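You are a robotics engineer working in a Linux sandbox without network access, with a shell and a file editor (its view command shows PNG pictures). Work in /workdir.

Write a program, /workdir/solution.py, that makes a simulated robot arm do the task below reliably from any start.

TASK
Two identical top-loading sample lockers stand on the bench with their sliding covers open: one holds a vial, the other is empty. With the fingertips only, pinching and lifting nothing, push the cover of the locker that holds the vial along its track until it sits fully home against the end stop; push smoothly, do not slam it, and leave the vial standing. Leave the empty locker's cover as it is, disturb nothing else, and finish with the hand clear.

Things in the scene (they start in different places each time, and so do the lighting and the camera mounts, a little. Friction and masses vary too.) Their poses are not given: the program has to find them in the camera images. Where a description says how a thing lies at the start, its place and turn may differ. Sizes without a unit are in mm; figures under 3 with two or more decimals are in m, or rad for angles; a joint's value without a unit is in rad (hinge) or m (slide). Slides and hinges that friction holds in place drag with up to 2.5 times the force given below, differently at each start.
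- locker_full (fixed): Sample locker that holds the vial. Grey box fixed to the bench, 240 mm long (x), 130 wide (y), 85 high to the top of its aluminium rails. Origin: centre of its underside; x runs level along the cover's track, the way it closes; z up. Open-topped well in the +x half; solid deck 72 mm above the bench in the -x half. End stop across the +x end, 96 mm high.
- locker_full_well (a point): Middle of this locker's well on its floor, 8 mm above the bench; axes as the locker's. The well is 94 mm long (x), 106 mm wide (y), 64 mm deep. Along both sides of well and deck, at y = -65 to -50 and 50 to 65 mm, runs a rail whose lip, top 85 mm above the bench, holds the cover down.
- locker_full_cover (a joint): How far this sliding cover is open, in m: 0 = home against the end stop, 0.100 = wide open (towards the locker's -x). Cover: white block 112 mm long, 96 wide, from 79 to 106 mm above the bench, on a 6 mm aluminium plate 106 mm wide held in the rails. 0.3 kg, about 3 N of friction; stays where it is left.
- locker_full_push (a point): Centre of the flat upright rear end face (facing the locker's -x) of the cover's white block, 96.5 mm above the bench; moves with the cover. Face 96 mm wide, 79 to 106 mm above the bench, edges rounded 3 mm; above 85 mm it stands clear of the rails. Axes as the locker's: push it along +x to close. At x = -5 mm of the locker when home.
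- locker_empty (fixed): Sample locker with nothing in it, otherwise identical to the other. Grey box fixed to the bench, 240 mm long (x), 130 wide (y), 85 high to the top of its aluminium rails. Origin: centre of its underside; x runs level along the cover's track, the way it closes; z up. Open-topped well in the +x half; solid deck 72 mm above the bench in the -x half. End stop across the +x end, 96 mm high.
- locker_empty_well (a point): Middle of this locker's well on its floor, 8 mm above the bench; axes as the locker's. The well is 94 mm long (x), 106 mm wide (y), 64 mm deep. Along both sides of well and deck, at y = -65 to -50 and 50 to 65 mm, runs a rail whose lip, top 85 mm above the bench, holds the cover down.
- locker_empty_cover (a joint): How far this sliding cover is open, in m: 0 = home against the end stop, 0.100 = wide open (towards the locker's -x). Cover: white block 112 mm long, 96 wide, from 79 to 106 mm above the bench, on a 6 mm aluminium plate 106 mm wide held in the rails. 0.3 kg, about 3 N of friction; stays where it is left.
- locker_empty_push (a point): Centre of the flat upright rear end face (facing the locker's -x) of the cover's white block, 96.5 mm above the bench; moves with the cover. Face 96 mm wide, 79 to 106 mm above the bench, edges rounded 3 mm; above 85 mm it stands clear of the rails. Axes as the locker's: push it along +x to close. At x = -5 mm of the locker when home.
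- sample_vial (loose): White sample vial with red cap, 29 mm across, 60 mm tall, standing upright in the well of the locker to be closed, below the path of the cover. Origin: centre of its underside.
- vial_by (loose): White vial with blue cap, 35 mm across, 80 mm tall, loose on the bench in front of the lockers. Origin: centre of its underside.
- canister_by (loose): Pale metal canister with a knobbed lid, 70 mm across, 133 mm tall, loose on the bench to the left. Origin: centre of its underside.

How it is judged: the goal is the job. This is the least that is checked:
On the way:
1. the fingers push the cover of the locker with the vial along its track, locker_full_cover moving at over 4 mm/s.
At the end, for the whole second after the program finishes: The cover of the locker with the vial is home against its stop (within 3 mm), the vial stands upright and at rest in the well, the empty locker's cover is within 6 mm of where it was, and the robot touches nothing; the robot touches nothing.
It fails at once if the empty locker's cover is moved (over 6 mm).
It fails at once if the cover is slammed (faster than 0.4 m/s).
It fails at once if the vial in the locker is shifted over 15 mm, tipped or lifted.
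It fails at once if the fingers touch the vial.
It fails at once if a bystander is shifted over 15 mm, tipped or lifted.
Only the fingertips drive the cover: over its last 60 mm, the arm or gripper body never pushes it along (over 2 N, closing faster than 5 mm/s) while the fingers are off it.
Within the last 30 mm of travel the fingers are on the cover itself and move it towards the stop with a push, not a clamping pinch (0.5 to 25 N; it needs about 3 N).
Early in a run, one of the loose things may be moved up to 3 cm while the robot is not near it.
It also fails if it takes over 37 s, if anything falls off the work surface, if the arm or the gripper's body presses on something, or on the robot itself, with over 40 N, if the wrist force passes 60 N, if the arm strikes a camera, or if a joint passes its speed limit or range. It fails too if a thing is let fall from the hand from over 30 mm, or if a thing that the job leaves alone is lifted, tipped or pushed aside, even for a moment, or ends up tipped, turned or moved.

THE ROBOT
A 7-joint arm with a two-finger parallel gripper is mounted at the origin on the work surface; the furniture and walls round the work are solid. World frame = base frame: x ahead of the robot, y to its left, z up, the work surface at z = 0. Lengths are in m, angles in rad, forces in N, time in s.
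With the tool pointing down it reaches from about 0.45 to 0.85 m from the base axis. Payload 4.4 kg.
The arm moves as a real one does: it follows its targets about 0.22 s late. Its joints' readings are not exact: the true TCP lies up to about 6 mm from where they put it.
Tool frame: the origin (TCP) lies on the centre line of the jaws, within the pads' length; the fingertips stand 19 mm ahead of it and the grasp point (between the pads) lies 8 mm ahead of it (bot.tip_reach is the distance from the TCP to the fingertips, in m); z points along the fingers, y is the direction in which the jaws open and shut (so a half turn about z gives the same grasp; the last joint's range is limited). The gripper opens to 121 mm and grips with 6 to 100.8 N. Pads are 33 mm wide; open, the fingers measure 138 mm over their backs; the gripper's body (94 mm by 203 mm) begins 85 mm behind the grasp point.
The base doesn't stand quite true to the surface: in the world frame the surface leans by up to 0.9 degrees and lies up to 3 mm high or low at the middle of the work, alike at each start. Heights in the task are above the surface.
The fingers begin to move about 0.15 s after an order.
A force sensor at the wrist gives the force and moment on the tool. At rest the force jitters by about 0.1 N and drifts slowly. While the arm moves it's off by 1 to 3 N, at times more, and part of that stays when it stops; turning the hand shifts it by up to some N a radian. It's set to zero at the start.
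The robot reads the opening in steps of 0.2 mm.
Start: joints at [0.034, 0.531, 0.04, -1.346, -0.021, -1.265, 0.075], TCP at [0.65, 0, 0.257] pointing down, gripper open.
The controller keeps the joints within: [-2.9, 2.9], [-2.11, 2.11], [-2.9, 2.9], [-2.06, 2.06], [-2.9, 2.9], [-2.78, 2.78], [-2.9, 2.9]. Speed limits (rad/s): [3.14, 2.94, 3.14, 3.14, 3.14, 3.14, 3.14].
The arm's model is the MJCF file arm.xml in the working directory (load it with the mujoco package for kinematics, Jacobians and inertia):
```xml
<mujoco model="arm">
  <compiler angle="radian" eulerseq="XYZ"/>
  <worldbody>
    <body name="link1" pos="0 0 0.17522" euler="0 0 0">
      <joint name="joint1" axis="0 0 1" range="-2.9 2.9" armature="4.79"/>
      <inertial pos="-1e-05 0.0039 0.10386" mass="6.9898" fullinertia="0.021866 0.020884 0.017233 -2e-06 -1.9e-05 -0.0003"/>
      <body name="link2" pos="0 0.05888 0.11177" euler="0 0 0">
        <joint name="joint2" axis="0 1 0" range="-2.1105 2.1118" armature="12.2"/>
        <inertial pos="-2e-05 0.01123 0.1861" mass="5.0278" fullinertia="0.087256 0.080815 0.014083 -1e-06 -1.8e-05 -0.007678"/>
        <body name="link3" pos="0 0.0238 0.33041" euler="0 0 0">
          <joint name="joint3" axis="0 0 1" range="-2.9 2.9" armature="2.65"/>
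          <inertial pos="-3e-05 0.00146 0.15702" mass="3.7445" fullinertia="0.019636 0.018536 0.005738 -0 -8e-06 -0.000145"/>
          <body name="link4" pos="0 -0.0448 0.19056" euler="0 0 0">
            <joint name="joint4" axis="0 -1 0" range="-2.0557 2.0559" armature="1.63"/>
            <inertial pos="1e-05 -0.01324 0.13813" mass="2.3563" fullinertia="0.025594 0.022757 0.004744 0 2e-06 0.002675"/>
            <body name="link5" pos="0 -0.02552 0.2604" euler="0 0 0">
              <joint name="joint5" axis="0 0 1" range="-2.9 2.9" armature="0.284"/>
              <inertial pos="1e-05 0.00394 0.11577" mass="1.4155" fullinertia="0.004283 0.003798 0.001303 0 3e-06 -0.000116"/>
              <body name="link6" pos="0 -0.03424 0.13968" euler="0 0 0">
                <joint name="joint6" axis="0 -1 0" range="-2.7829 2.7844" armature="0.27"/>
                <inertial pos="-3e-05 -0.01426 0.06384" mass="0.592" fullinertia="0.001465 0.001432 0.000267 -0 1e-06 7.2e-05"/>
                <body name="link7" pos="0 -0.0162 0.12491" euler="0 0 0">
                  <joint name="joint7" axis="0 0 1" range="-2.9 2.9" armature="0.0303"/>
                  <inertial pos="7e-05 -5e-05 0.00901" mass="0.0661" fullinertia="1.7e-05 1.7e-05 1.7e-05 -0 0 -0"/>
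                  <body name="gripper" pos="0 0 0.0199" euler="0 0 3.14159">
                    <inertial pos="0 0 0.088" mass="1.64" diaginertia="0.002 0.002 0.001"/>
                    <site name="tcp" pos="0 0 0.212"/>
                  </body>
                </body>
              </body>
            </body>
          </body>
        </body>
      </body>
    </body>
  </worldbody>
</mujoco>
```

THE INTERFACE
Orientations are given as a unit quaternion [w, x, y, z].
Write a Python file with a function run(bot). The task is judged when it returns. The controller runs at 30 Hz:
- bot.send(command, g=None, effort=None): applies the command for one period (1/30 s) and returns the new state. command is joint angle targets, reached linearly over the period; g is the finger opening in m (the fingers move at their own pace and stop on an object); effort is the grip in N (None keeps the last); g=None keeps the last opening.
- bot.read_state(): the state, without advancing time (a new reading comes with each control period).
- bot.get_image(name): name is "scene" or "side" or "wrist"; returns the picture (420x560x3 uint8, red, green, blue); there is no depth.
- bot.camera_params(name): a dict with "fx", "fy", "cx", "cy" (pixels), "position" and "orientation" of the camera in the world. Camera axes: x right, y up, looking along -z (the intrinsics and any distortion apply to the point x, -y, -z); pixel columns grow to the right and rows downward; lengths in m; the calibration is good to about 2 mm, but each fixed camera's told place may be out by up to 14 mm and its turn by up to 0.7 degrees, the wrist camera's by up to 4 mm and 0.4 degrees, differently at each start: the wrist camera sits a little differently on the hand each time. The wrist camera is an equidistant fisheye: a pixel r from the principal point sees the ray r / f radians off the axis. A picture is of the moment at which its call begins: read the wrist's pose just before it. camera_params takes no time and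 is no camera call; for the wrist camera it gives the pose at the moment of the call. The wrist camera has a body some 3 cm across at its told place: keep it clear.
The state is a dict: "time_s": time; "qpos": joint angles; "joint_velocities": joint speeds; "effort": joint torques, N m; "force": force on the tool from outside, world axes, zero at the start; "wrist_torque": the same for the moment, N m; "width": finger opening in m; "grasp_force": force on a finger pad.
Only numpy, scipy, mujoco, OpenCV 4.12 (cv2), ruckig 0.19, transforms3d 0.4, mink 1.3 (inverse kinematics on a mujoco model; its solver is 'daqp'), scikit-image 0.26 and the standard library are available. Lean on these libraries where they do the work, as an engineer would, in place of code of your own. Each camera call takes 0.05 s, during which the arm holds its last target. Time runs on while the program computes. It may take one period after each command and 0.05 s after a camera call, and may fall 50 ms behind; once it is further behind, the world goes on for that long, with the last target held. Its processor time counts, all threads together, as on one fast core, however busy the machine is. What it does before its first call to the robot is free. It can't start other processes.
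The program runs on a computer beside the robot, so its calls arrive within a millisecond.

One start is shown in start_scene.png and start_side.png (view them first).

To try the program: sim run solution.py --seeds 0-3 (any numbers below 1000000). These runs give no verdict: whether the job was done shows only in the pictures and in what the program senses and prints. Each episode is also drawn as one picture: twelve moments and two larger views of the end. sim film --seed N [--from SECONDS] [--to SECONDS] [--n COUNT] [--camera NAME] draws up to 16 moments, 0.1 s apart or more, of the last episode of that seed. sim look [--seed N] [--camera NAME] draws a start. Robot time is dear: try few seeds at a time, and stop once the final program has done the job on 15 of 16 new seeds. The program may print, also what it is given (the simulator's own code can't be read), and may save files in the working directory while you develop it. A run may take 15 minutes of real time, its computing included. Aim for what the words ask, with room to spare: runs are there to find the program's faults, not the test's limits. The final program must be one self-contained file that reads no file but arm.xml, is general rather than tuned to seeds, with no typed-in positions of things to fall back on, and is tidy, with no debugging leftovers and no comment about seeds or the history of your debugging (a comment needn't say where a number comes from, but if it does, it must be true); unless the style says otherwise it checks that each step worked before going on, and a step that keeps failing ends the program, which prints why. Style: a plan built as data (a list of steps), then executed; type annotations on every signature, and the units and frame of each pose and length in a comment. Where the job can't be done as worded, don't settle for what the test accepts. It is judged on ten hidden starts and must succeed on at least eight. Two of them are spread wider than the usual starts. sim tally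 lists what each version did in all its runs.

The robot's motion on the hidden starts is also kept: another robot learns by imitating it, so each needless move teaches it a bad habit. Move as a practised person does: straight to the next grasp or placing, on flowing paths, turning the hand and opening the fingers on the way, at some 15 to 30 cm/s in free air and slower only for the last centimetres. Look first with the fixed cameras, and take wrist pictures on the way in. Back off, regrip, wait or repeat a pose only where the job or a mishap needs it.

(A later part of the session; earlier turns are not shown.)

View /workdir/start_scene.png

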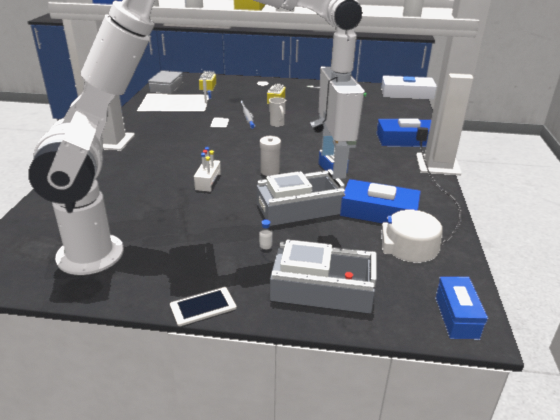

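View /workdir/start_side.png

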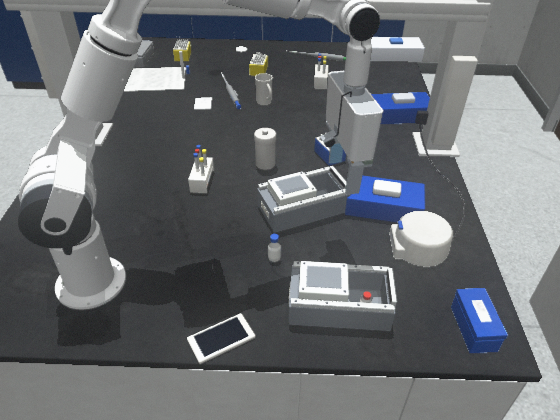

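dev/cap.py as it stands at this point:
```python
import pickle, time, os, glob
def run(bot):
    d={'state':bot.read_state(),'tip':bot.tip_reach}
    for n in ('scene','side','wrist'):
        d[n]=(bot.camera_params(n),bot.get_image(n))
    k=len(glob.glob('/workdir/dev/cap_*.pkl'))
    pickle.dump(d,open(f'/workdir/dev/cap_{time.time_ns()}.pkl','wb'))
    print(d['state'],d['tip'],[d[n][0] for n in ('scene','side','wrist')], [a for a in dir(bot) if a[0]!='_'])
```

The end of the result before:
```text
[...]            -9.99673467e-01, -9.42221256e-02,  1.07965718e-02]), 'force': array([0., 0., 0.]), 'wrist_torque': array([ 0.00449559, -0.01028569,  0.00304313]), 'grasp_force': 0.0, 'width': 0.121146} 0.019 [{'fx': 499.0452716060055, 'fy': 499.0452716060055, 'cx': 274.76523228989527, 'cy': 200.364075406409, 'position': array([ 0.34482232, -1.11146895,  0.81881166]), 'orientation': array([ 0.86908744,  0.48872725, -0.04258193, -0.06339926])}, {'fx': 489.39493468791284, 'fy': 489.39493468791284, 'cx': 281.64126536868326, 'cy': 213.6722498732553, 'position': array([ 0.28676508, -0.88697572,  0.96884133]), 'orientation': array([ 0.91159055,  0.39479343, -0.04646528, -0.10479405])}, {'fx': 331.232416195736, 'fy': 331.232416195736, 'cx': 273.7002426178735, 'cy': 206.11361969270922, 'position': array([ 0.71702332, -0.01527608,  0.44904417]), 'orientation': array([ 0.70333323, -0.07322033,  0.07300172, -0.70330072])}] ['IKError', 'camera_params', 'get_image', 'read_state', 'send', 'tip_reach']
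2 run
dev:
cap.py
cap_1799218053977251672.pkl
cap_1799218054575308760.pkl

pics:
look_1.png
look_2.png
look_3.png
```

```bash
cd /workdir; sed -i '/print/d' dev/cap.py; sim run dev/cap.py --seeds 2-15 | grep -c ran; cd dev; i=0; for f in $(ls cap_1*.pkl|sort); do mv $f s$i.pkl; i=$((i+1)); done
cat > mont.py <<'E'
import pickle,cv2,numpy as np
D=[pickle.load(open(f's{i}.pkl','rb')) for i in range(16)]
for n,crop in (('side',(slice(110,370),slice(180,480))),('wrist',(slice(0,290),slice(0,560)))):
    ims=[d[n][1][crop].copy() for d in D]
    if n=='side': ims=[cv2.resize(i,None,fx=1.6,fy=1.6,interpolation=cv2.INTER_CUBIC) for i in ims]
    for i,m in enumerate(ims): cv2.putText(m,str(i),(5,20),0,.7,(255,255,0),2)
    cv2.imwrite(f'm_{n}.png',np.vstack([np.hstack(ims[r*4:r*4+4]) for r in range(4)])[...,::-1])
E
python mont.py
```

View /workdir/dev/m_side.png

View /workdir/dev/m_wrist.png

```text
14
```

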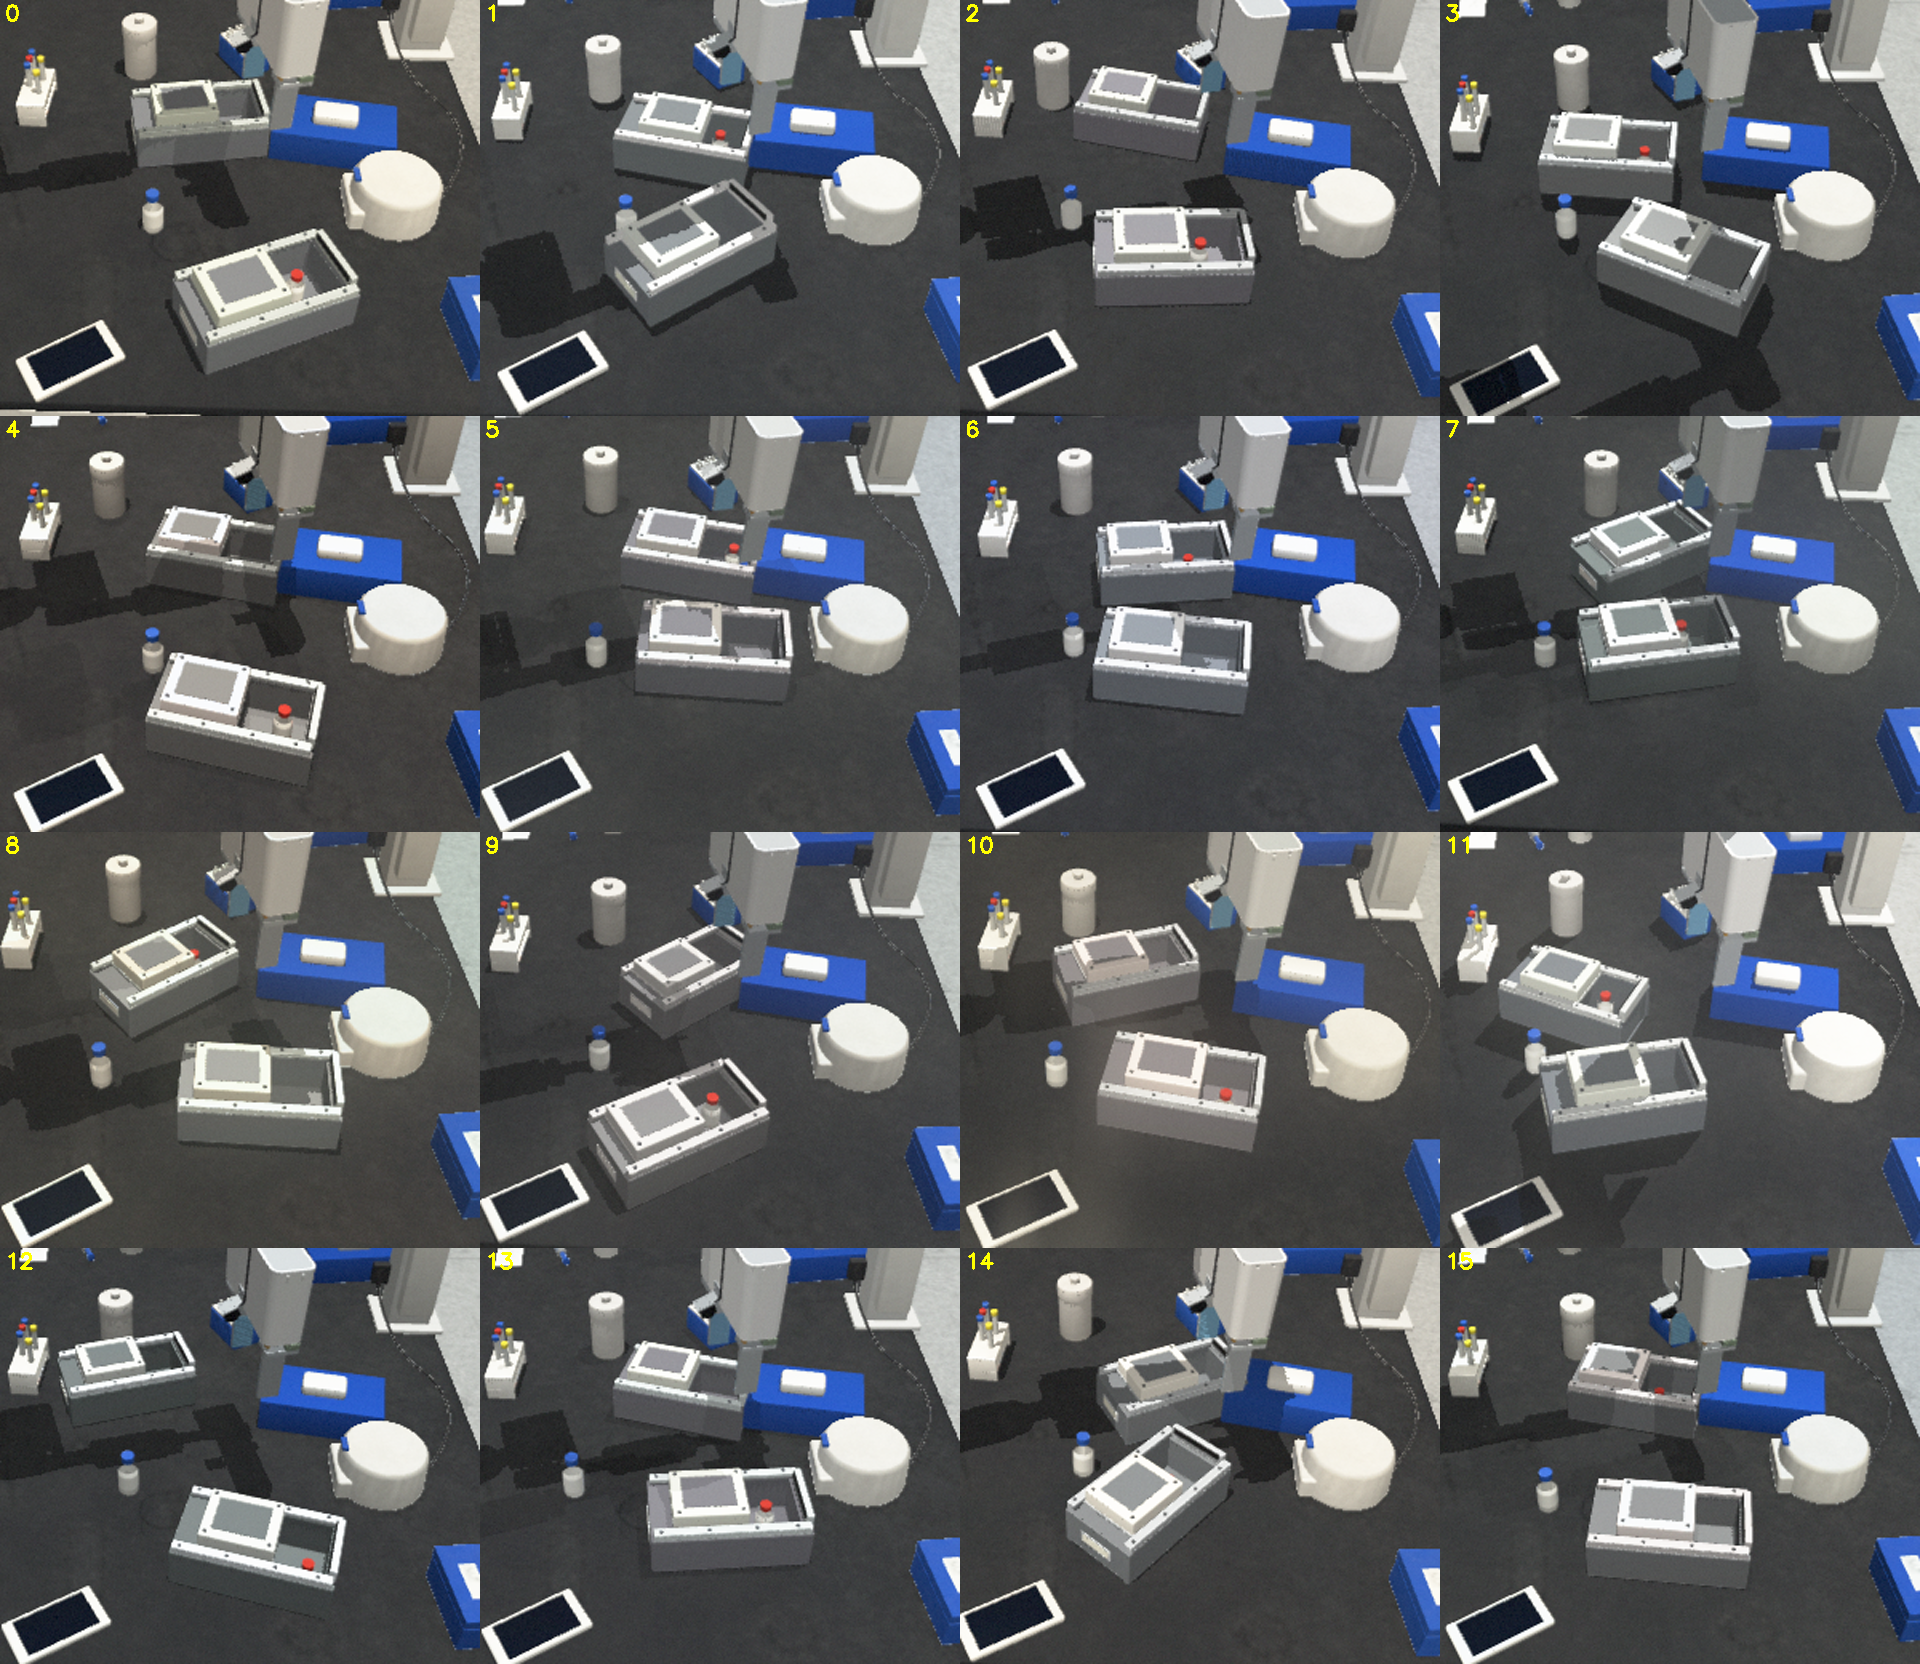

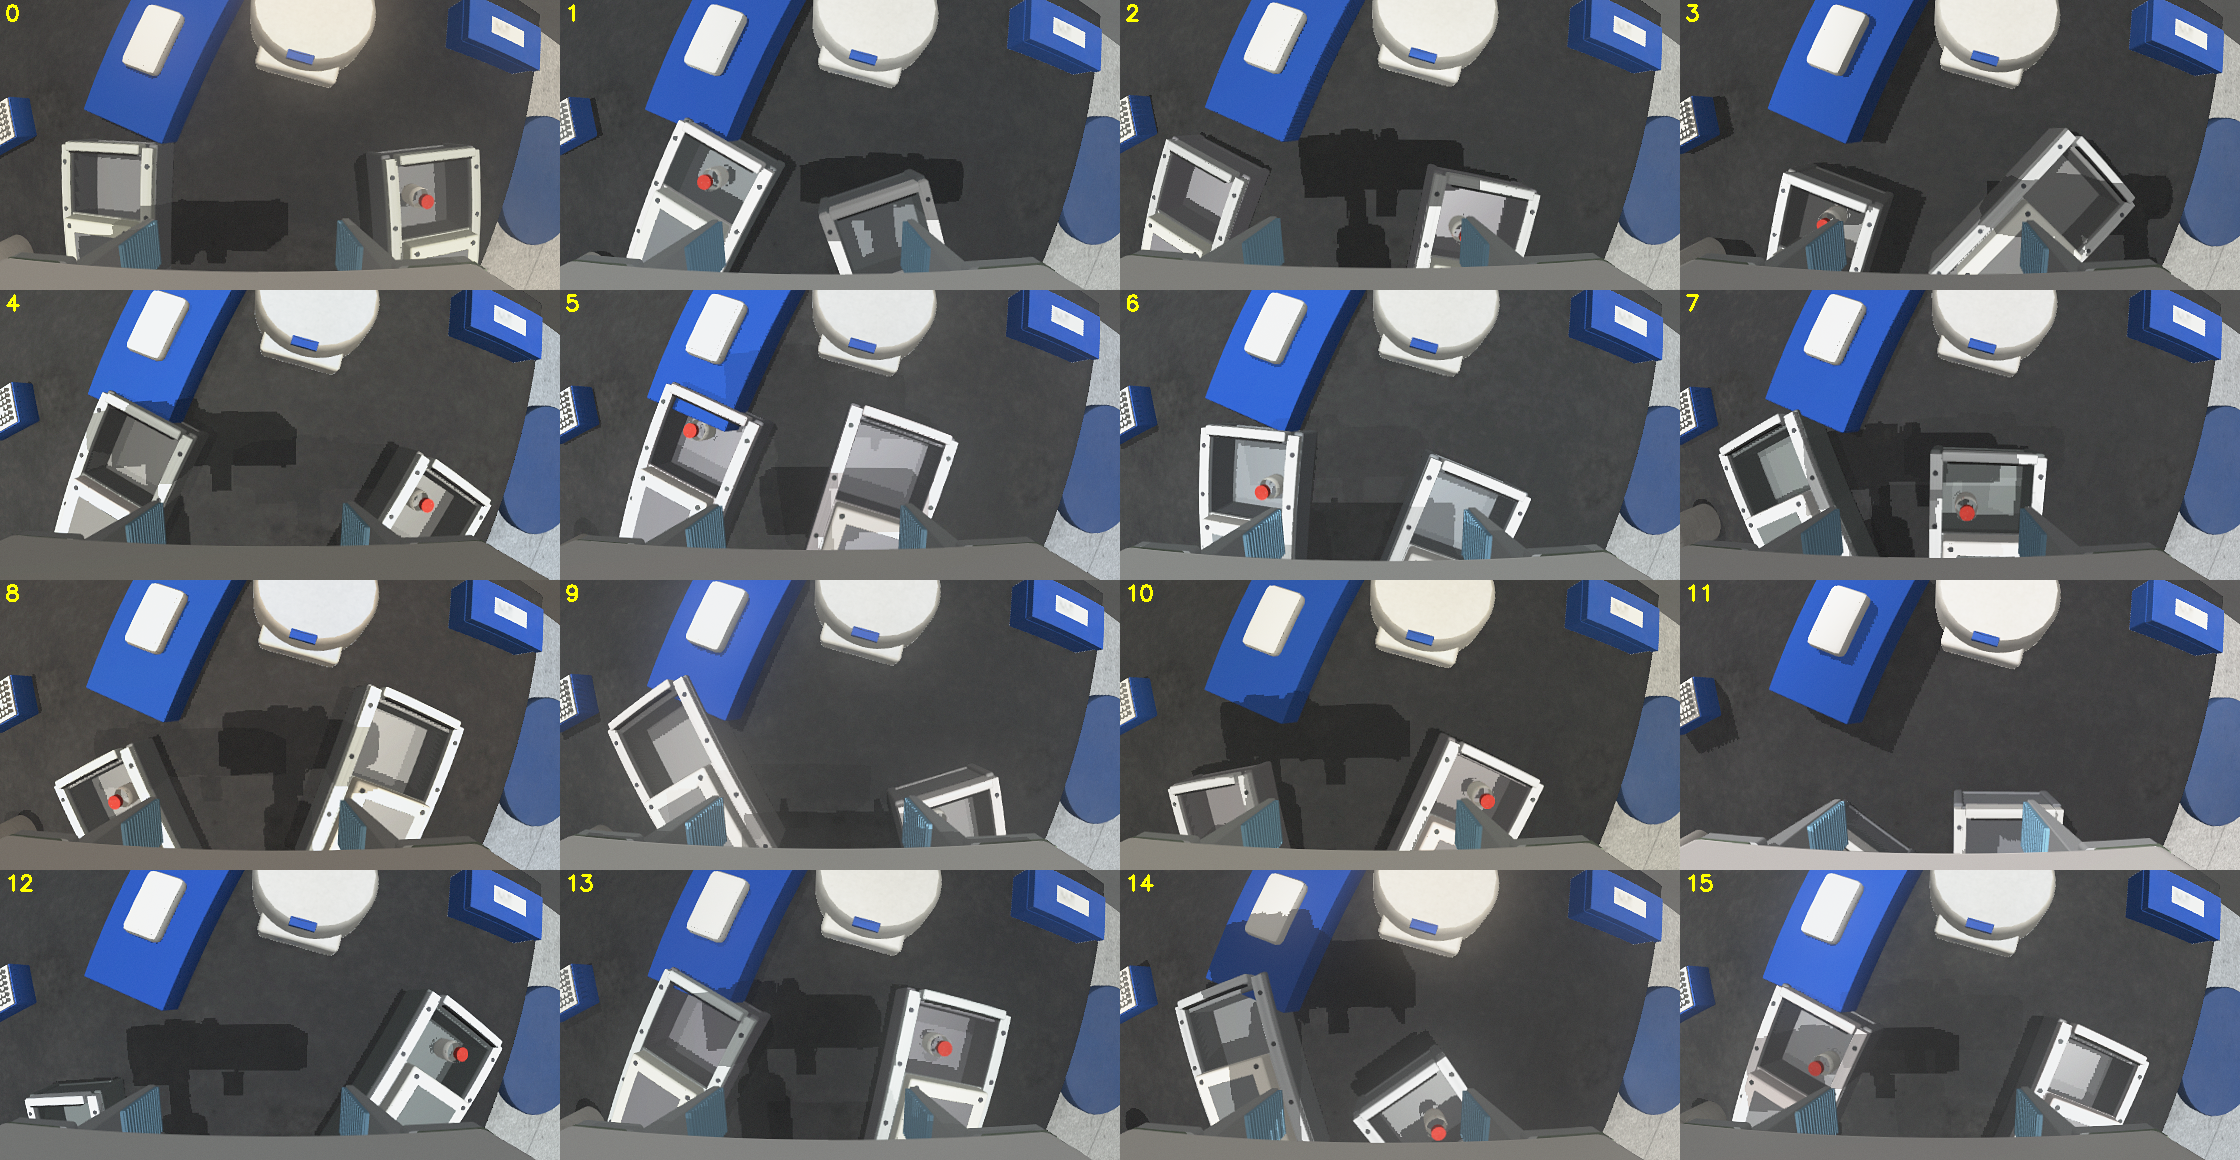

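```bash
cd /workdir/dev; cat > z.py <<'E'
import pickle,cv2,numpy as np
D=[pickle.load(open(f's{i}.pkl','rb')) for i in range(16)]
def z(i,n,x,y,w=160,h=120): return cv2.resize(D[i][n][1][y:y+h,x:x+w],None,fx=6,fy=6,interpolation=cv2.INTER_CUBIC)
cv2.imwrite('z.png',np.vstack([np.hstack([z(0,'side',270,235),z(4,'side',255,240)]),np.hstack([z(8,'wrist',310,95),z(13,'wrist',300,130)])])[...,::-1])
E
python z.py
```

View /workdir/dev/z.png

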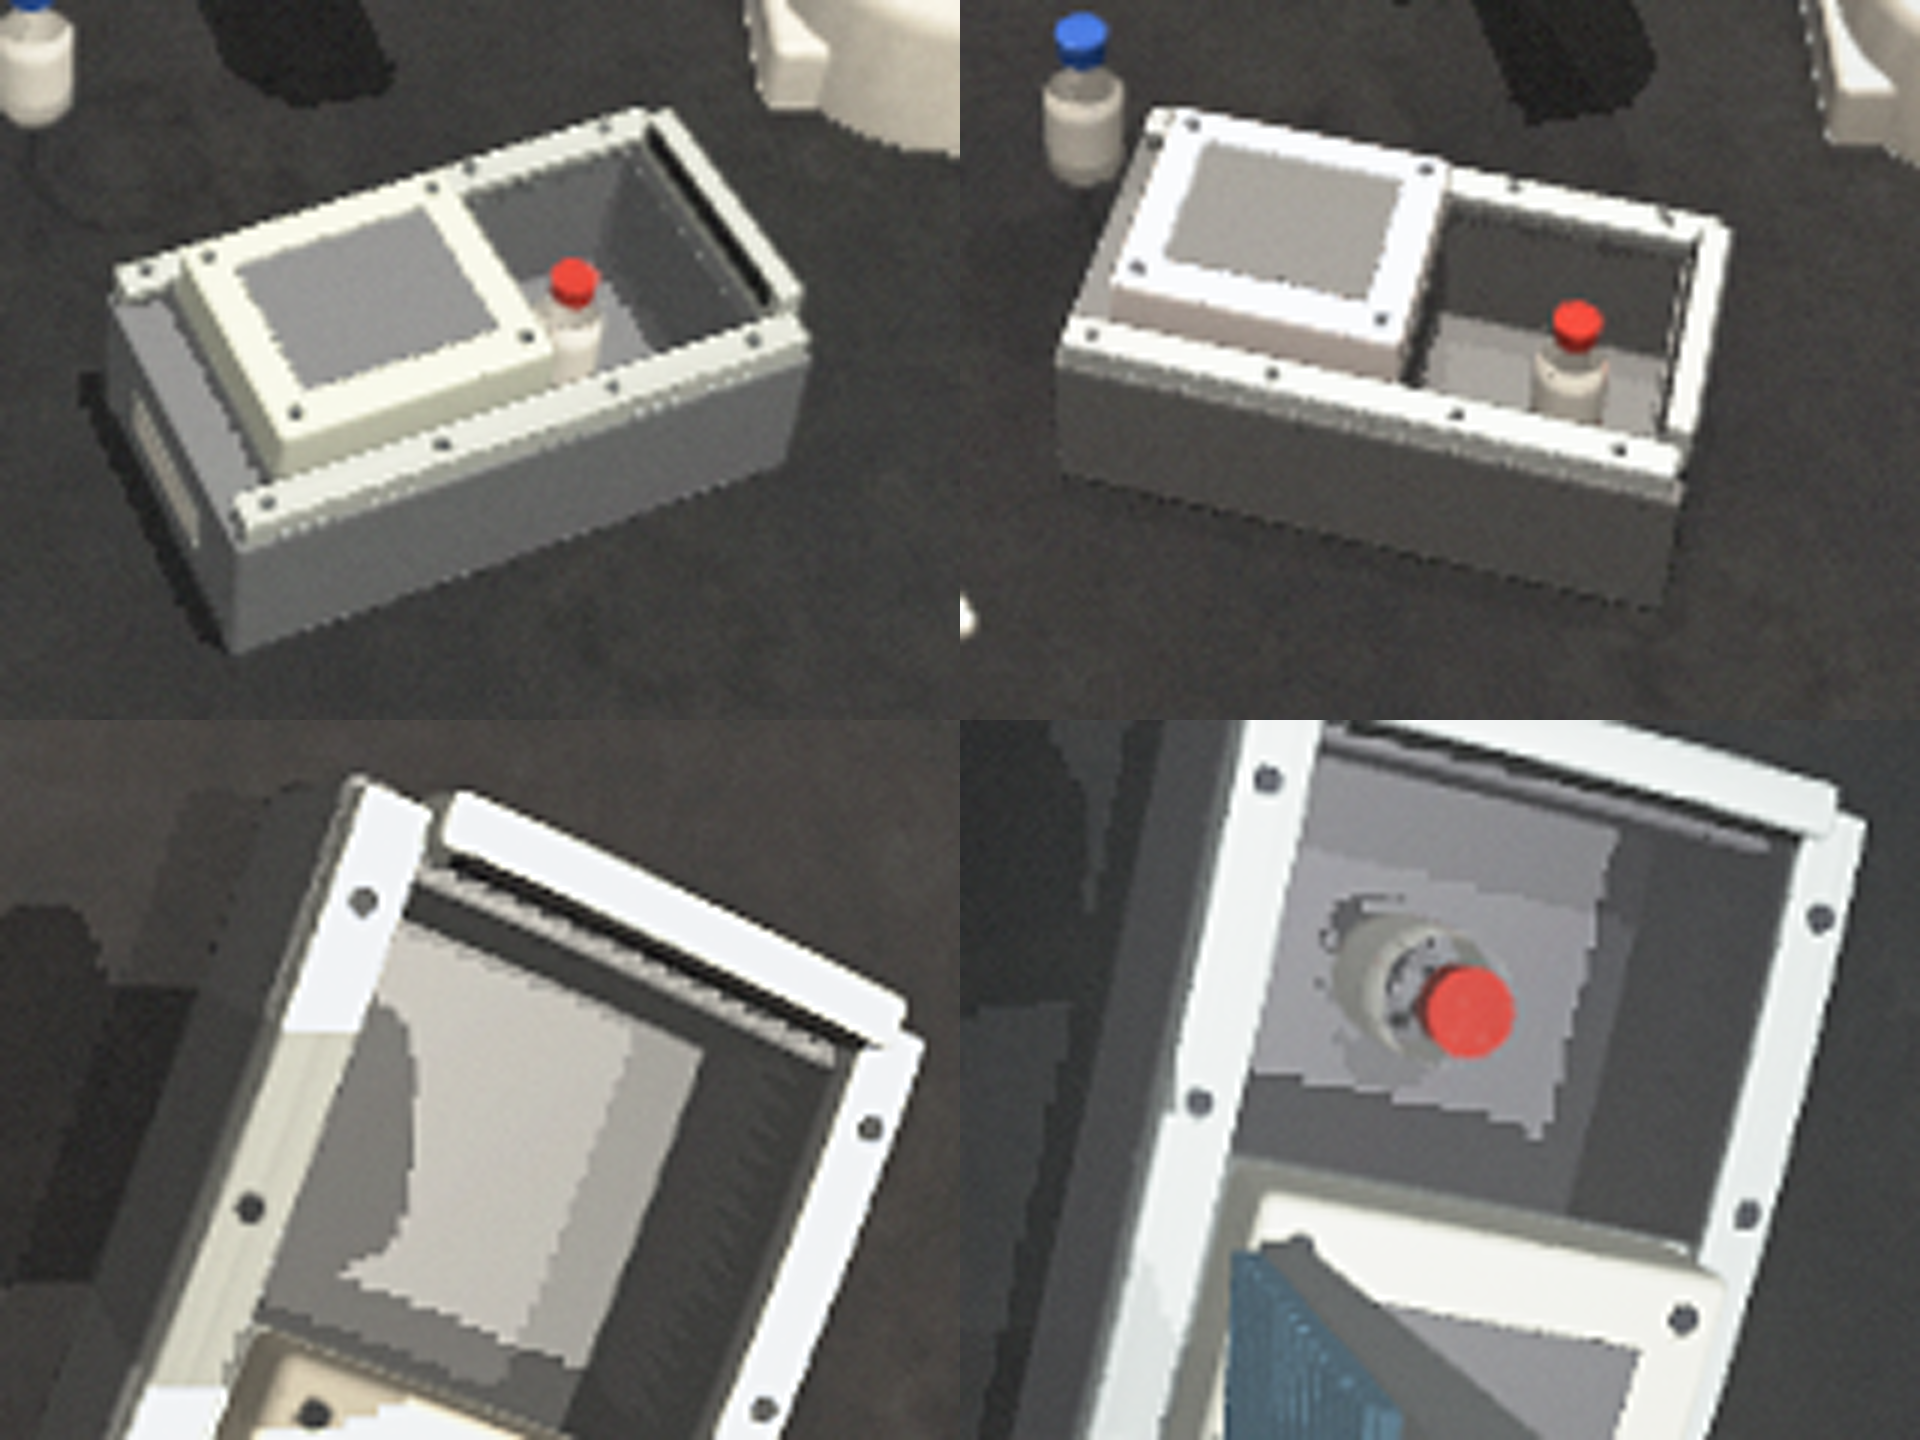

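```bash
cd /workdir/dev; cat > r.py <<'E'
import pickle,cv2,numpy as np
from transforms3d.quaternions import quat2mat
D=[pickle.load(open(f's{i}.pkl','rb')) for i in range(16)]
def proj(c,P,fish):
    q=(P-c['position'])@quat2mat(c['orientation'])*[1,-1,-1]
    if fish:
        r=np.hypot(q[...,0],q[...,1]); k=np.arctan2(r,q[...,2])/r
    else: k=1/q[...,2]
    return np.stack([c['fx']*q[...,0]*k+c['cx'],c['fy']*q[...,1]*k+c['cy']],-1).astype('f4')
def rect(i,n,z,x0,y0,yaw,w=.16,h=.1,res=.00033):
    u,v=np.meshgrid(np.arange(-w,w,res),np.arange(h,-h,-res))
    c,s=np.cos(yaw),np.sin(yaw)
    P=np.stack([x0+c*u-s*v,y0+s*u+c*v,z+0*u],-1)
    return cv2.remap(D[i][n][1],proj(D[i][n][0],P,n=='wrist'),None,cv2.INTER_CUBIC)
if __name__=='__main__':
    ims=[np.hstack([rect(i,n,.085,.6,-.05,0,.3,.45,.0015) for n in('scene','side','wrist')]) for i in (11,12,8)]
    cv2.imwrite('z.png',np.vstack(ims)[...,::-1])
E
python r.py
```

View /workdir/dev/z.png

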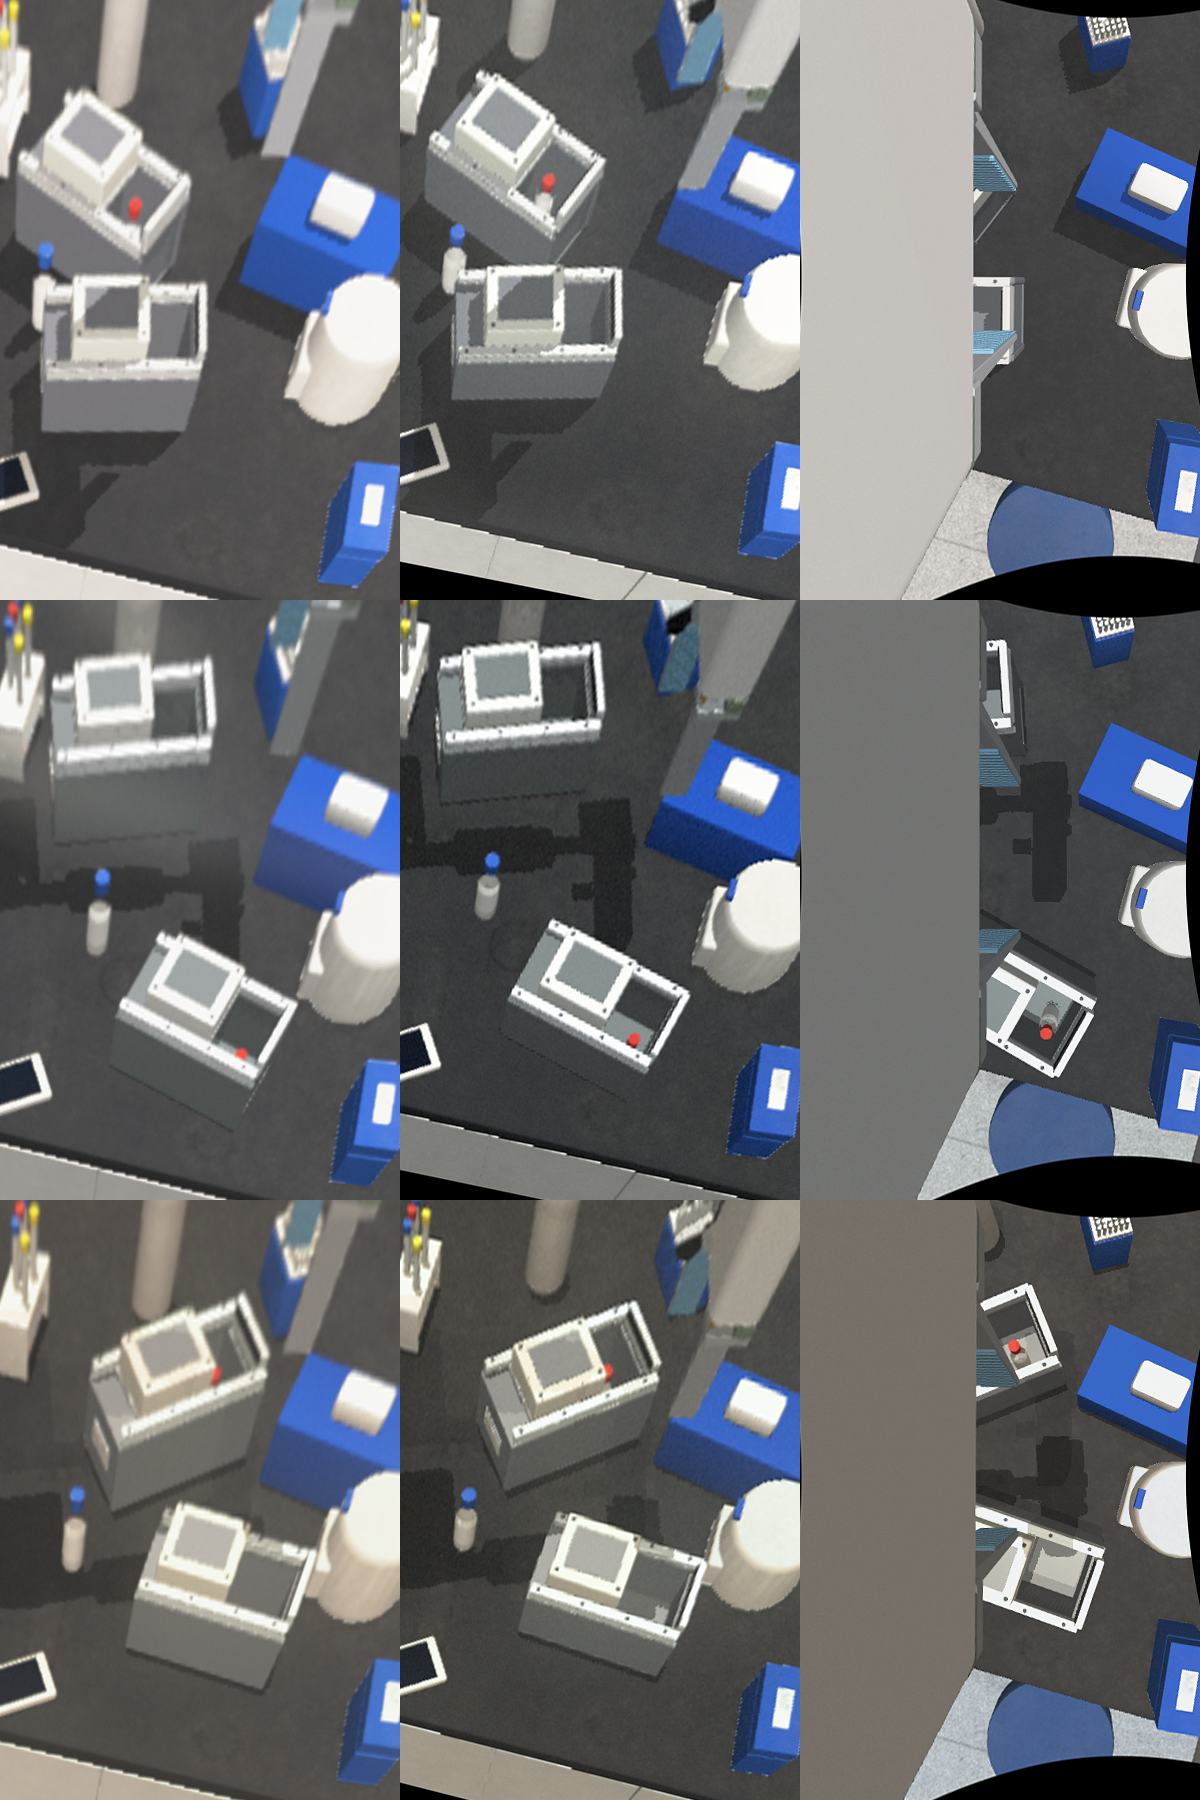

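```bash
cd /workdir/dev; cat > vis.py <<'E'
from __future__ import annotations

from dataclasses import dataclass, replace
from typing import Any, Callable

import cv2
import mink
import mujoco
import numpy as np
import ruckig
from numpy.typing import ArrayLike
from scipy.optimize import least_squares
from scipy.spatial.transform import Rotation
from transforms3d.quaternions import quat2mat

Array = np.ndarray
cv2.setNumThreads(1)

# ---------------------------------------------------------------------------------------------
# The locker. Lengths in m, in the locker frame; those of the cover with the cover home.
# ---------------------------------------------------------------------------------------------
HALF_LENGTH, HALF_WIDTH = 0.120, 0.065
DECK_Z, RAIL_Z, STOP_Z, COVER_Z = 0.072, 0.085, 0.096, 0.106
RAIL_INNER_Y = 0.050
FACE_X, COVER_FRONT_X, COVER_HALF_WIDTH = -0.005, 0.107, 0.048
WINDOW_X, WINDOW_HALF_WIDTH = (0.011, 0.091), 0.032  # the grey panel in the cover's top
STOP_X = (0.109, 0.120)
WELL_X, WELL_HALF_WIDTH = (0.013, 0.107), 0.053
CAP_Z = 0.066  # the red cap of the vial standing in the well
FULL_TRAVEL = 0.100


def yaw_matrix(yaw: float) -> Array:
    """Rotation by yaw (rad) about z."""
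    c, s = np.cos(yaw), np.sin(yaw)
    return np.array([[c, -s, 0.0], [s, c, 0.0], [0.0, 0.0, 1.0]])


@dataclass(frozen=True)
class Locker:
    origin: Array  # m, world
    yaw: float  # rad, about world z
    opening: float  # m, 0 = cover home

    def to_world(self, points: ArrayLike) -> Array:
        """Points (m) from the locker frame to the world."""
        return np.asarray(points) @ yaw_matrix(self.yaw).T + self.origin

    def to_local(self, points: ArrayLike) -> Array:
        """Points (m) from the world to the locker frame."""
        return (np.asarray(points) - self.origin) @ yaw_matrix(self.yaw)

    def solids(self) -> Array:
        """Boxes [lower corner, upper corner] (m, locker frame) that can hide things."""
        return np.array([
            [[FACE_X - self.opening, -COVER_HALF_WIDTH, DECK_Z],
             [COVER_FRONT_X - self.opening, COVER_HALF_WIDTH, COVER_Z]],
            [[-HALF_LENGTH, RAIL_INNER_Y, 0.0], [HALF_LENGTH, HALF_WIDTH, RAIL_Z]],
            [[-HALF_LENGTH, -HALF_WIDTH, 0.0], [HALF_LENGTH, -RAIL_INNER_Y, RAIL_Z]],
            [[STOP_X[0], -RAIL_INNER_Y, 0.0], [STOP_X[1], RAIL_INNER_Y, STOP_Z]]])


@dataclass(frozen=True)
class Edges:
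    """Points along the borders of the locker's bright parts."""
    points: Array  # m, locker frame, cover home
    to_bright: Array  # unit vectors across the border, towards its bright side, locker frame
    on_cover: Array  # whether the point moves with the cover
    facing: Array  # the border shows only to a camera on this side of it (zero: to any)

    def placed(self, opening: float) -> Array:
        """The points (m, locker frame) with the cover open by `opening` (m)."""
        return self.points - np.outer(self.on_cover, [opening, 0.0, 0.0])

    def subset(self, keep: Array) -> Edges:
        return Edges(self.points[keep], self.to_bright[keep], self.on_cover[keep], self.facing[keep])


def locker_edges(spacing: float = 0.008) -> Edges:
    """Sample the outlines of the rails, the end stop, the cover and its panel every `spacing` m."""
    rows = []

    def outline(xs: tuple[float, float], ys: tuple[float, float], z: float, foot_z: float | None,
                on_cover: bool, bright_inside: bool = True) -> None:
        corners = np.array([[xs[0], ys[0], z], [xs[1], ys[0], z], [xs[1], ys[1], z], [xs[0], ys[1], z]])
        for start, end in zip(corners, np.roll(corners, -1, axis=0)):
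            length = np.linalg.norm(end - start)
            inward = np.cross([0.0, 0.0, 1.0], end - start) / length
            count = max(2, round(length / spacing))
            for share in (np.arange(count) + 1.0) / (count + 1.0):
                point = start + share * (end - start)
                if not bright_inside:
                    rows.append((point, -inward, on_cover, np.zeros(3)))
                    continue
                # A bright part ends at its top edge on the far side, at its foot on the near side.
                rows.append((point, inward, on_cover, inward))
                if foot_z is not None:
                    rows.append(([point[0], point[1], foot_z], inward, on_cover, -inward))

    length = (-HALF_LENGTH, HALF_LENGTH)
    outline(length, (RAIL_INNER_Y, HALF_WIDTH), RAIL_Z, None, False)
    outline(length, (-HALF_WIDTH, -RAIL_INNER_Y), RAIL_Z, None, False)
    outline(STOP_X, (-RAIL_INNER_Y, RAIL_INNER_Y), STOP_Z, None, False)
    outline((FACE_X, COVER_FRONT_X), (-COVER_HALF_WIDTH, COVER_HALF_WIDTH), COVER_Z, None, True)
    outline(WINDOW_X, (-WINDOW_HALF_WIDTH, WINDOW_HALF_WIDTH), COVER_Z, None, True, bright_inside=False)
    return Edges(*(np.array(column) for column in zip(*rows)))


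EDGES = locker_edges()


def blocked(eye: Array, points: Array, boxes: Array) -> Array:
    """Which points are hidden from the eye by one of the boxes (all in m, in one frame)."""
    margin = 0.0005  # m, keeps a box from hiding its own edges
    rays = (points - eye)[:, None, :] + 1e-12
    a, b = (boxes[:, 0] + margin - eye) / rays, (boxes[:, 1] - margin - eye) / rays
    enter, leave = np.minimum(a, b).max(axis=2), np.maximum(a, b).min(axis=2)
    return ((enter < leave) & (enter < 1.0) & (leave > 0.0)).any(axis=1)


class View:
    """One picture with its camera."""

    def __init__(self, params: dict[str, Any], image: Array, fisheye: bool) -> None:
        self.eye = np.asarray(params["position"])  # m, world
        self.axes = quat2mat(params["orientation"]) * [1.0, -1.0, -1.0]  # right, down, ahead; world
        self.focal = np.array([params["fx"], params["fy"]])  # px
        self.centre = np.array([params["cx"], params["cy"]])  # px
        self.fisheye = fisheye
        self.image = image
        # The darkest channel keeps white apart from colours; the logarithm evens out shadows.
        darkest = np.minimum(np.minimum(image[..., 0], image[..., 1]), image[..., 2])
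        self.whiteness = np.log(cv2.GaussianBlur(darkest.astype(np.float32), (0, 0), 0.6) + 30.0)
        self.grey = cv2.GaussianBlur(darkest.astype(np.float32), (0, 0), 0.6)

    def project(self, points: Array) -> Array:
        """Pixels (column, row) of points (m, world)."""
        local = (points - self.eye) @ self.axes
        if self.fisheye:
            radius = np.hypot(local[..., 0], local[..., 1]) + 1e-12
            scale = np.arctan2(radius, local[..., 2]) / radius
        else:
            scale = 1.0 / local[..., 2]
        return local[..., :2] * scale[..., None] * self.focal + self.centre

    def unproject(self, pixels: Array, z: float) -> Array:
        """The points (m, world) at height z (m, world) that the pixels see."""
        flat = (pixels - self.centre) / self.focal
        if self.fisheye:
            angle = np.linalg.norm(flat, axis=1, keepdims=True) + 1e-12
            flat = flat * np.tan(angle) / angle
        rays = np.column_stack([flat, np.ones(len(flat))]) @ self.axes.T
        return self.eye + rays * ((z - self.eye[2]) / rays[:, 2:])

    def sees(self, locker: Locker, points: Array) -> Array:
        """Which points (m, locker frame) are in the picture and not hidden."""
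        pixels = self.project(locker.to_world(points))
        inside = ((pixels > 4) & (pixels < np.array(self.image.shape[1::-1]) - 5)).all(axis=1)
        return inside & ~blocked(locker.to_local(self.eye), points, locker.solids())

    def visible_edges(self, locker: Locker) -> Edges:
        points = EDGES.placed(locker.opening)
        shown = np.sum((locker.to_local(self.eye) - points) * EDGES.facing, axis=1) >= 0.0
        return EDGES.subset(shown & self.sees(locker, points))


def sample(image: Array, pixels: Array) -> Array:
    return cv2.remap(image, pixels.astype(np.float32), None, cv2.INTER_LINEAR, borderMode=cv2.BORDER_REPLICATE)


def search(view: View, count: int) -> list[Locker]:
    """The best few matches of the locker's edges anywhere within the arm's reach."""
    cell = 0.004  # m
    xs, ys = np.arange(0.16, 1.04, cell), np.arange(-0.64, 0.64, cell)  # m, world
    grid = np.stack(np.meshgrid(xs, ys), axis=-1)
    slopes = {}
    for on_cover, z in ((False, RAIL_Z), (True, COVER_Z)):
        plan_view = sample(view.whiteness, view.project(np.dstack([grid, np.full(grid.shape[:2], z)])))
        plan_view = cv2.GaussianBlur(plan_view, (0, 0), 0.7)
        slope = np.dstack([cv2.Sobel(plan_view, cv2.CV_32F, *order, scale=0.125) for order in ((1, 0), (0, 1))])
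        slopes[on_cover] = slope / (np.linalg.norm(slope, axis=2, keepdims=True) + 0.08)
    pad = 50  # cells
    rows, columns = len(ys) - 2 * pad, len(xs) - 2 * pad
    middle = np.array([xs.mean(), ys.mean(), 0.0])
    best = np.full((rows, columns), -np.inf)
    best_yaw, best_opening = np.zeros_like(best), np.zeros_like(best)
    for yaw in np.radians(np.arange(-72, 73, 4)):
        turn = yaw_matrix(yaw)
        edges = view.visible_edges(Locker(middle, yaw, 0.085))
        scores = {}
        for on_cover, z in ((False, RAIL_Z), (True, COVER_Z)):
            part = edges.subset(edges.on_cover == on_cover)
            spots = view.unproject(view.project(middle + part.placed(0.085) @ turn.T), z) - middle
            kernel = np.zeros((81, 81, 2), np.float32)
            at = np.round(spots[:, :2] / cell).astype(int) + 40
            np.add.at(kernel, (at[:, 1], at[:, 0]), (part.to_bright @ turn.T)[:, :2])
            scores[on_cover] = cv2.matchTemplate(slopes[on_cover], kernel, cv2.TM_CCORR)
        for opening in np.arange(0.053, 0.102, cell):
            dx, dy = 10 + np.round((0.085 - opening) * turn[:2, 0] / cell).astype(int)
            total = (scores[False][10:10 + rows, 10:10 + columns] + scores[True][dy:dy + rows, dx:dx + columns]) / len(edges.points)
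            better = total > best
            best[better], best_yaw[better], best_opening[better] = total[better], yaw, opening
    found = []
    for _ in range(count):
        row, column = np.unravel_index(best.argmax(), best.shape)
        found.append((Locker(np.array([xs[column + pad], ys[row + pad], 0.0]), best_yaw[row, column], best_opening[row, column]),best[row,column]))
        cv2.circle(best, (int(column), int(row)), 15, -1.0, -1)
    return found
E
cat > t1.py <<'E'
import pickle,time
from vis import *
D=[pickle.load(open(f's{i}.pkl','rb')) for i in range(16)]
for i,d in enumerate(D):
  for n in('side','scene'):
    v=View(*d[n],False); t=time.process_time(); f=search(v,4); t=time.process_time()-t
    print(i,n,'%.2f'%t,' | '.join('%.3f %.3f %4.0f %.3f s=%.2f'%(*l.origin[:2],np.degrees(l.yaw),l.opening,s) for l,s in f))
E
python t1.py
```

```text
0 side 0.35 0.592 -0.236    8 0.093 s=0.67 | 0.600 0.172   -4 0.077 s=0.54 | 0.652 -0.224    8 0.053 s=0.47 | 0.528 -0.244    8 0.061 s=0.40
0 scene 0.33 0.596 -0.220    8 0.093 s=0.61 | 0.608 0.196   -4 0.081 s=0.44 | 0.664 -0.212    4 0.057 s=0.32 | 0.528 -0.232   12 0.057 s=0.31
1 side 0.33 0.532 -0.100   20 0.085 s=0.61 | 0.604 0.160  -32 0.069 s=0.59 | 0.592 -0.080   16 0.053 s=0.44 | 0.440 -0.132   20 0.085 s=0.34
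1 scene 0.33 0.552 -0.072   20 0.093 s=0.51 | 0.620 0.196  -32 0.069 s=0.51 | 0.620 -0.056   16 0.065 s=0.27 | 0.560 0.180   60 0.101 s=0.25
2 side 0.34 0.556 -0.112   -8 0.085 s=0.64 | 0.604 0.248  -24 0.093 s=0.59 | 0.620 -0.124  -12 0.053 s=0.46 | 0.464 -0.096   -8 0.053 s=0.38
2 scene 0.34 0.548 -0.112   -8 0.085 s=0.58 | 0.588 0.252  -24 0.089 s=0.54 | 0.476 -0.160   72 0.081 s=0.27 | 0.460 -0.096   -4 0.053 s=0.26
3 side 0.33 0.564 0.184  -20 0.089 s=0.61 | 0.616 -0.096  -40 0.085 s=0.58 | 0.644 0.152  -20 0.077 s=0.35 | 0.492 0.152   68 0.081 s=0.35
3 scene 0.33 0.600 -0.092  -40 0.085 s=0.49 | 0.552 0.192  -16 0.093 s=0.48 | 0.524 -0.104   48 0.077 s=0.29 | 0.484 0.164   72 0.093 s=0.28
4 side 0.33 0.556 -0.180  -28 0.101 s=0.69 | 0.624 0.200  -28 0.093 s=0.57 | 0.612 -0.212  -28 0.065 s=0.45 | 0.480 -0.140  -28 0.053 s=0.38
4 scene 0.32 0.556 -0.188  -28 0.097 s=0.64 | 0.624 0.176  -28 0.093 s=0.54 | 0.496 -0.160  -24 0.057 s=0.34 | 0.476 -0.220   68 0.077 s=0.26
5 side 0.33 0.604 -0.068  -16 0.097 s=0.66 | 0.640 0.168  -24 0.093 s=0.60 | 0.584 0.064  -24 0.097 s=0.37 | 0.564 0.140   64 0.081 s=0.33
5 scene 0.33 0.600 -0.052  -16 0.097 s=0.60 | 0.632 0.184  -24 0.093 s=0.56 | 0.560 -0.168  -16 0.101 s=0.30 | 0.560 0.160   64 0.089 s=0.28
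6 side 0.34 0.568 -0.060  -20 0.093 s=0.68 | 0.616 0.184   -8 0.097 s=0.63 | 0.624 -0.084  -24 0.057 s=0.36 | 0.500 -0.100   72 0.081 s=0.32
6 scene 0.34 0.556 -0.056  -20 0.093 s=0.58 | 0.604 0.188   -8 0.097 s=0.50 | 0.488 -0.092   72 0.081 s=0.28 | 0.520 -0.172  -16 0.101 s=0.25
7 side 0.33 0.568 -0.040    0 0.085 s=0.69 | 0.604 0.200   20 0.085 s=0.63 | 0.660 -0.048   -4 0.081 s=0.40 | 0.664 0.220   20 0.057 s=0.40
7 scene 0.34 0.568 -0.044    0 0.081 s=0.61 | 0.612 0.200   20 0.085 s=0.53 | 0.680 0.184  -72 0.061 s=0.27 | 0.680 0.272  -72 0.081 s=0.25
8 side 0.34 0.556 0.148   24 0.077 s=0.65 | 0.628 -0.164  -20 0.097 s=0.64 | 0.620 0.168   20 0.057 s=0.41 | 0.484 0.116   24 0.093 s=0.39
8 scene 0.34 0.572 0.152   24 0.081 s=0.59 | 0.640 -0.152  -16 0.093 s=0.58 | 0.596 -0.264  -16 0.101 s=0.33 | 0.644 0.128  -68 0.073 s=0.32
9 side 0.35 0.512 -0.176   16 0.093 s=0.68 | 0.604 0.164   28 0.077 s=0.61 | 0.572 -0.156   16 0.057 s=0.48 | 0.676 0.200   28 0.057 s=0.40
9 scene 0.35 0.520 -0.160   16 0.093 s=0.62 | 0.640 0.200   28 0.101 s=0.55 | 0.580 -0.144   16 0.053 s=0.37 | 0.428 -0.192   24 0.093 s=0.32
10 side 0.34 0.564 -0.072  -24 0.081 s=0.64 | 0.532 0.228    8 0.081 s=0.49 | 0.632 -0.104  -28 0.061 s=0.40 | 0.508 -0.048  -24 0.053 s=0.36
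10 scene 0.35 0.576 -0.068  -24 0.081 s=0.57 | 0.552 0.232   12 0.085 s=0.43 | 0.652 -0.108  -24 0.069 s=0.29 | 0.664 0.232    8 0.101 s=0.27
11 side 0.34 0.508 -0.068    0 0.077 s=0.57 | 0.476 0.176  -36 0.081 s=0.54 | 0.576 -0.068   -4 0.053 s=0.36 | 0.400 0.160   52 0.081 s=0.31
11 scene 0.35 0.484 -0.092    0 0.073 s=0.52 | 0.456 0.148  -36 0.073 s=0.46 | 0.436 -0.400  -16 0.101 s=0.27 | 0.392 0.124   60 0.081 s=0.24
12 side 0.35 0.600 -0.188  -28 0.077 s=0.71 | 0.480 0.260    4 0.081 s=0.69 | 0.660 -0.220  -28 0.053 s=0.50 | 0.544 -0.160  -28 0.053 s=0.40
12 scene 0.34 0.612 -0.204  -28 0.077 s=0.62 | 0.496 0.232    4 0.081 s=0.56 | 0.524 -0.160  -24 0.093 s=0.32 | 0.672 -0.244  -32 0.057 s=0.31
13 side 0.35 0.608 -0.132  -12 0.085 s=0.69 | 0.624 0.196  -32 0.085 s=0.56 | 0.668 -0.148  -12 0.053 s=0.46 | 0.512 -0.116   -8 0.085 s=0.43
13 scene 0.34 0.612 -0.128   -8 0.081 s=0.62 | 0.640 0.192  -28 0.093 s=0.52 | 0.676 -0.148  -12 0.053 s=0.27 | 0.552 -0.120   -4 0.053 s=0.25
14 side 0.34 0.528 -0.096   36 0.089 s=0.69 | 0.580 -0.060   36 0.061 s=0.51 | 0.628 0.156   16 0.085 s=0.46 | 0.460 -0.148   36 0.053 s=0.34
14 scene 0.34 0.532 -0.060   36 0.093 s=0.58 | 0.632 0.204   16 0.085 s=0.41 | 0.588 -0.020   36 0.065 s=0.40 | 0.456 -0.120   40 0.097 s=0.28
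15 side 0.33 0.572 -0.160  -20 0.073 s=0.68 | 0.616 0.184  -28 0.097 s=0.54 | 0.512 -0.140  -20 0.053 s=0.40 | 0.636 -0.184  -20 0.053 s=0.39
15 scene 0.33 0.580 -0.160  -20 0.073 s=0.64 | 0.624 0.192  -28 0.093 s=0.53 | 0.500 -0.136   -8 0.089 s=0.27 | 0.536 -0.272  -20 0.101 s=0.26
```

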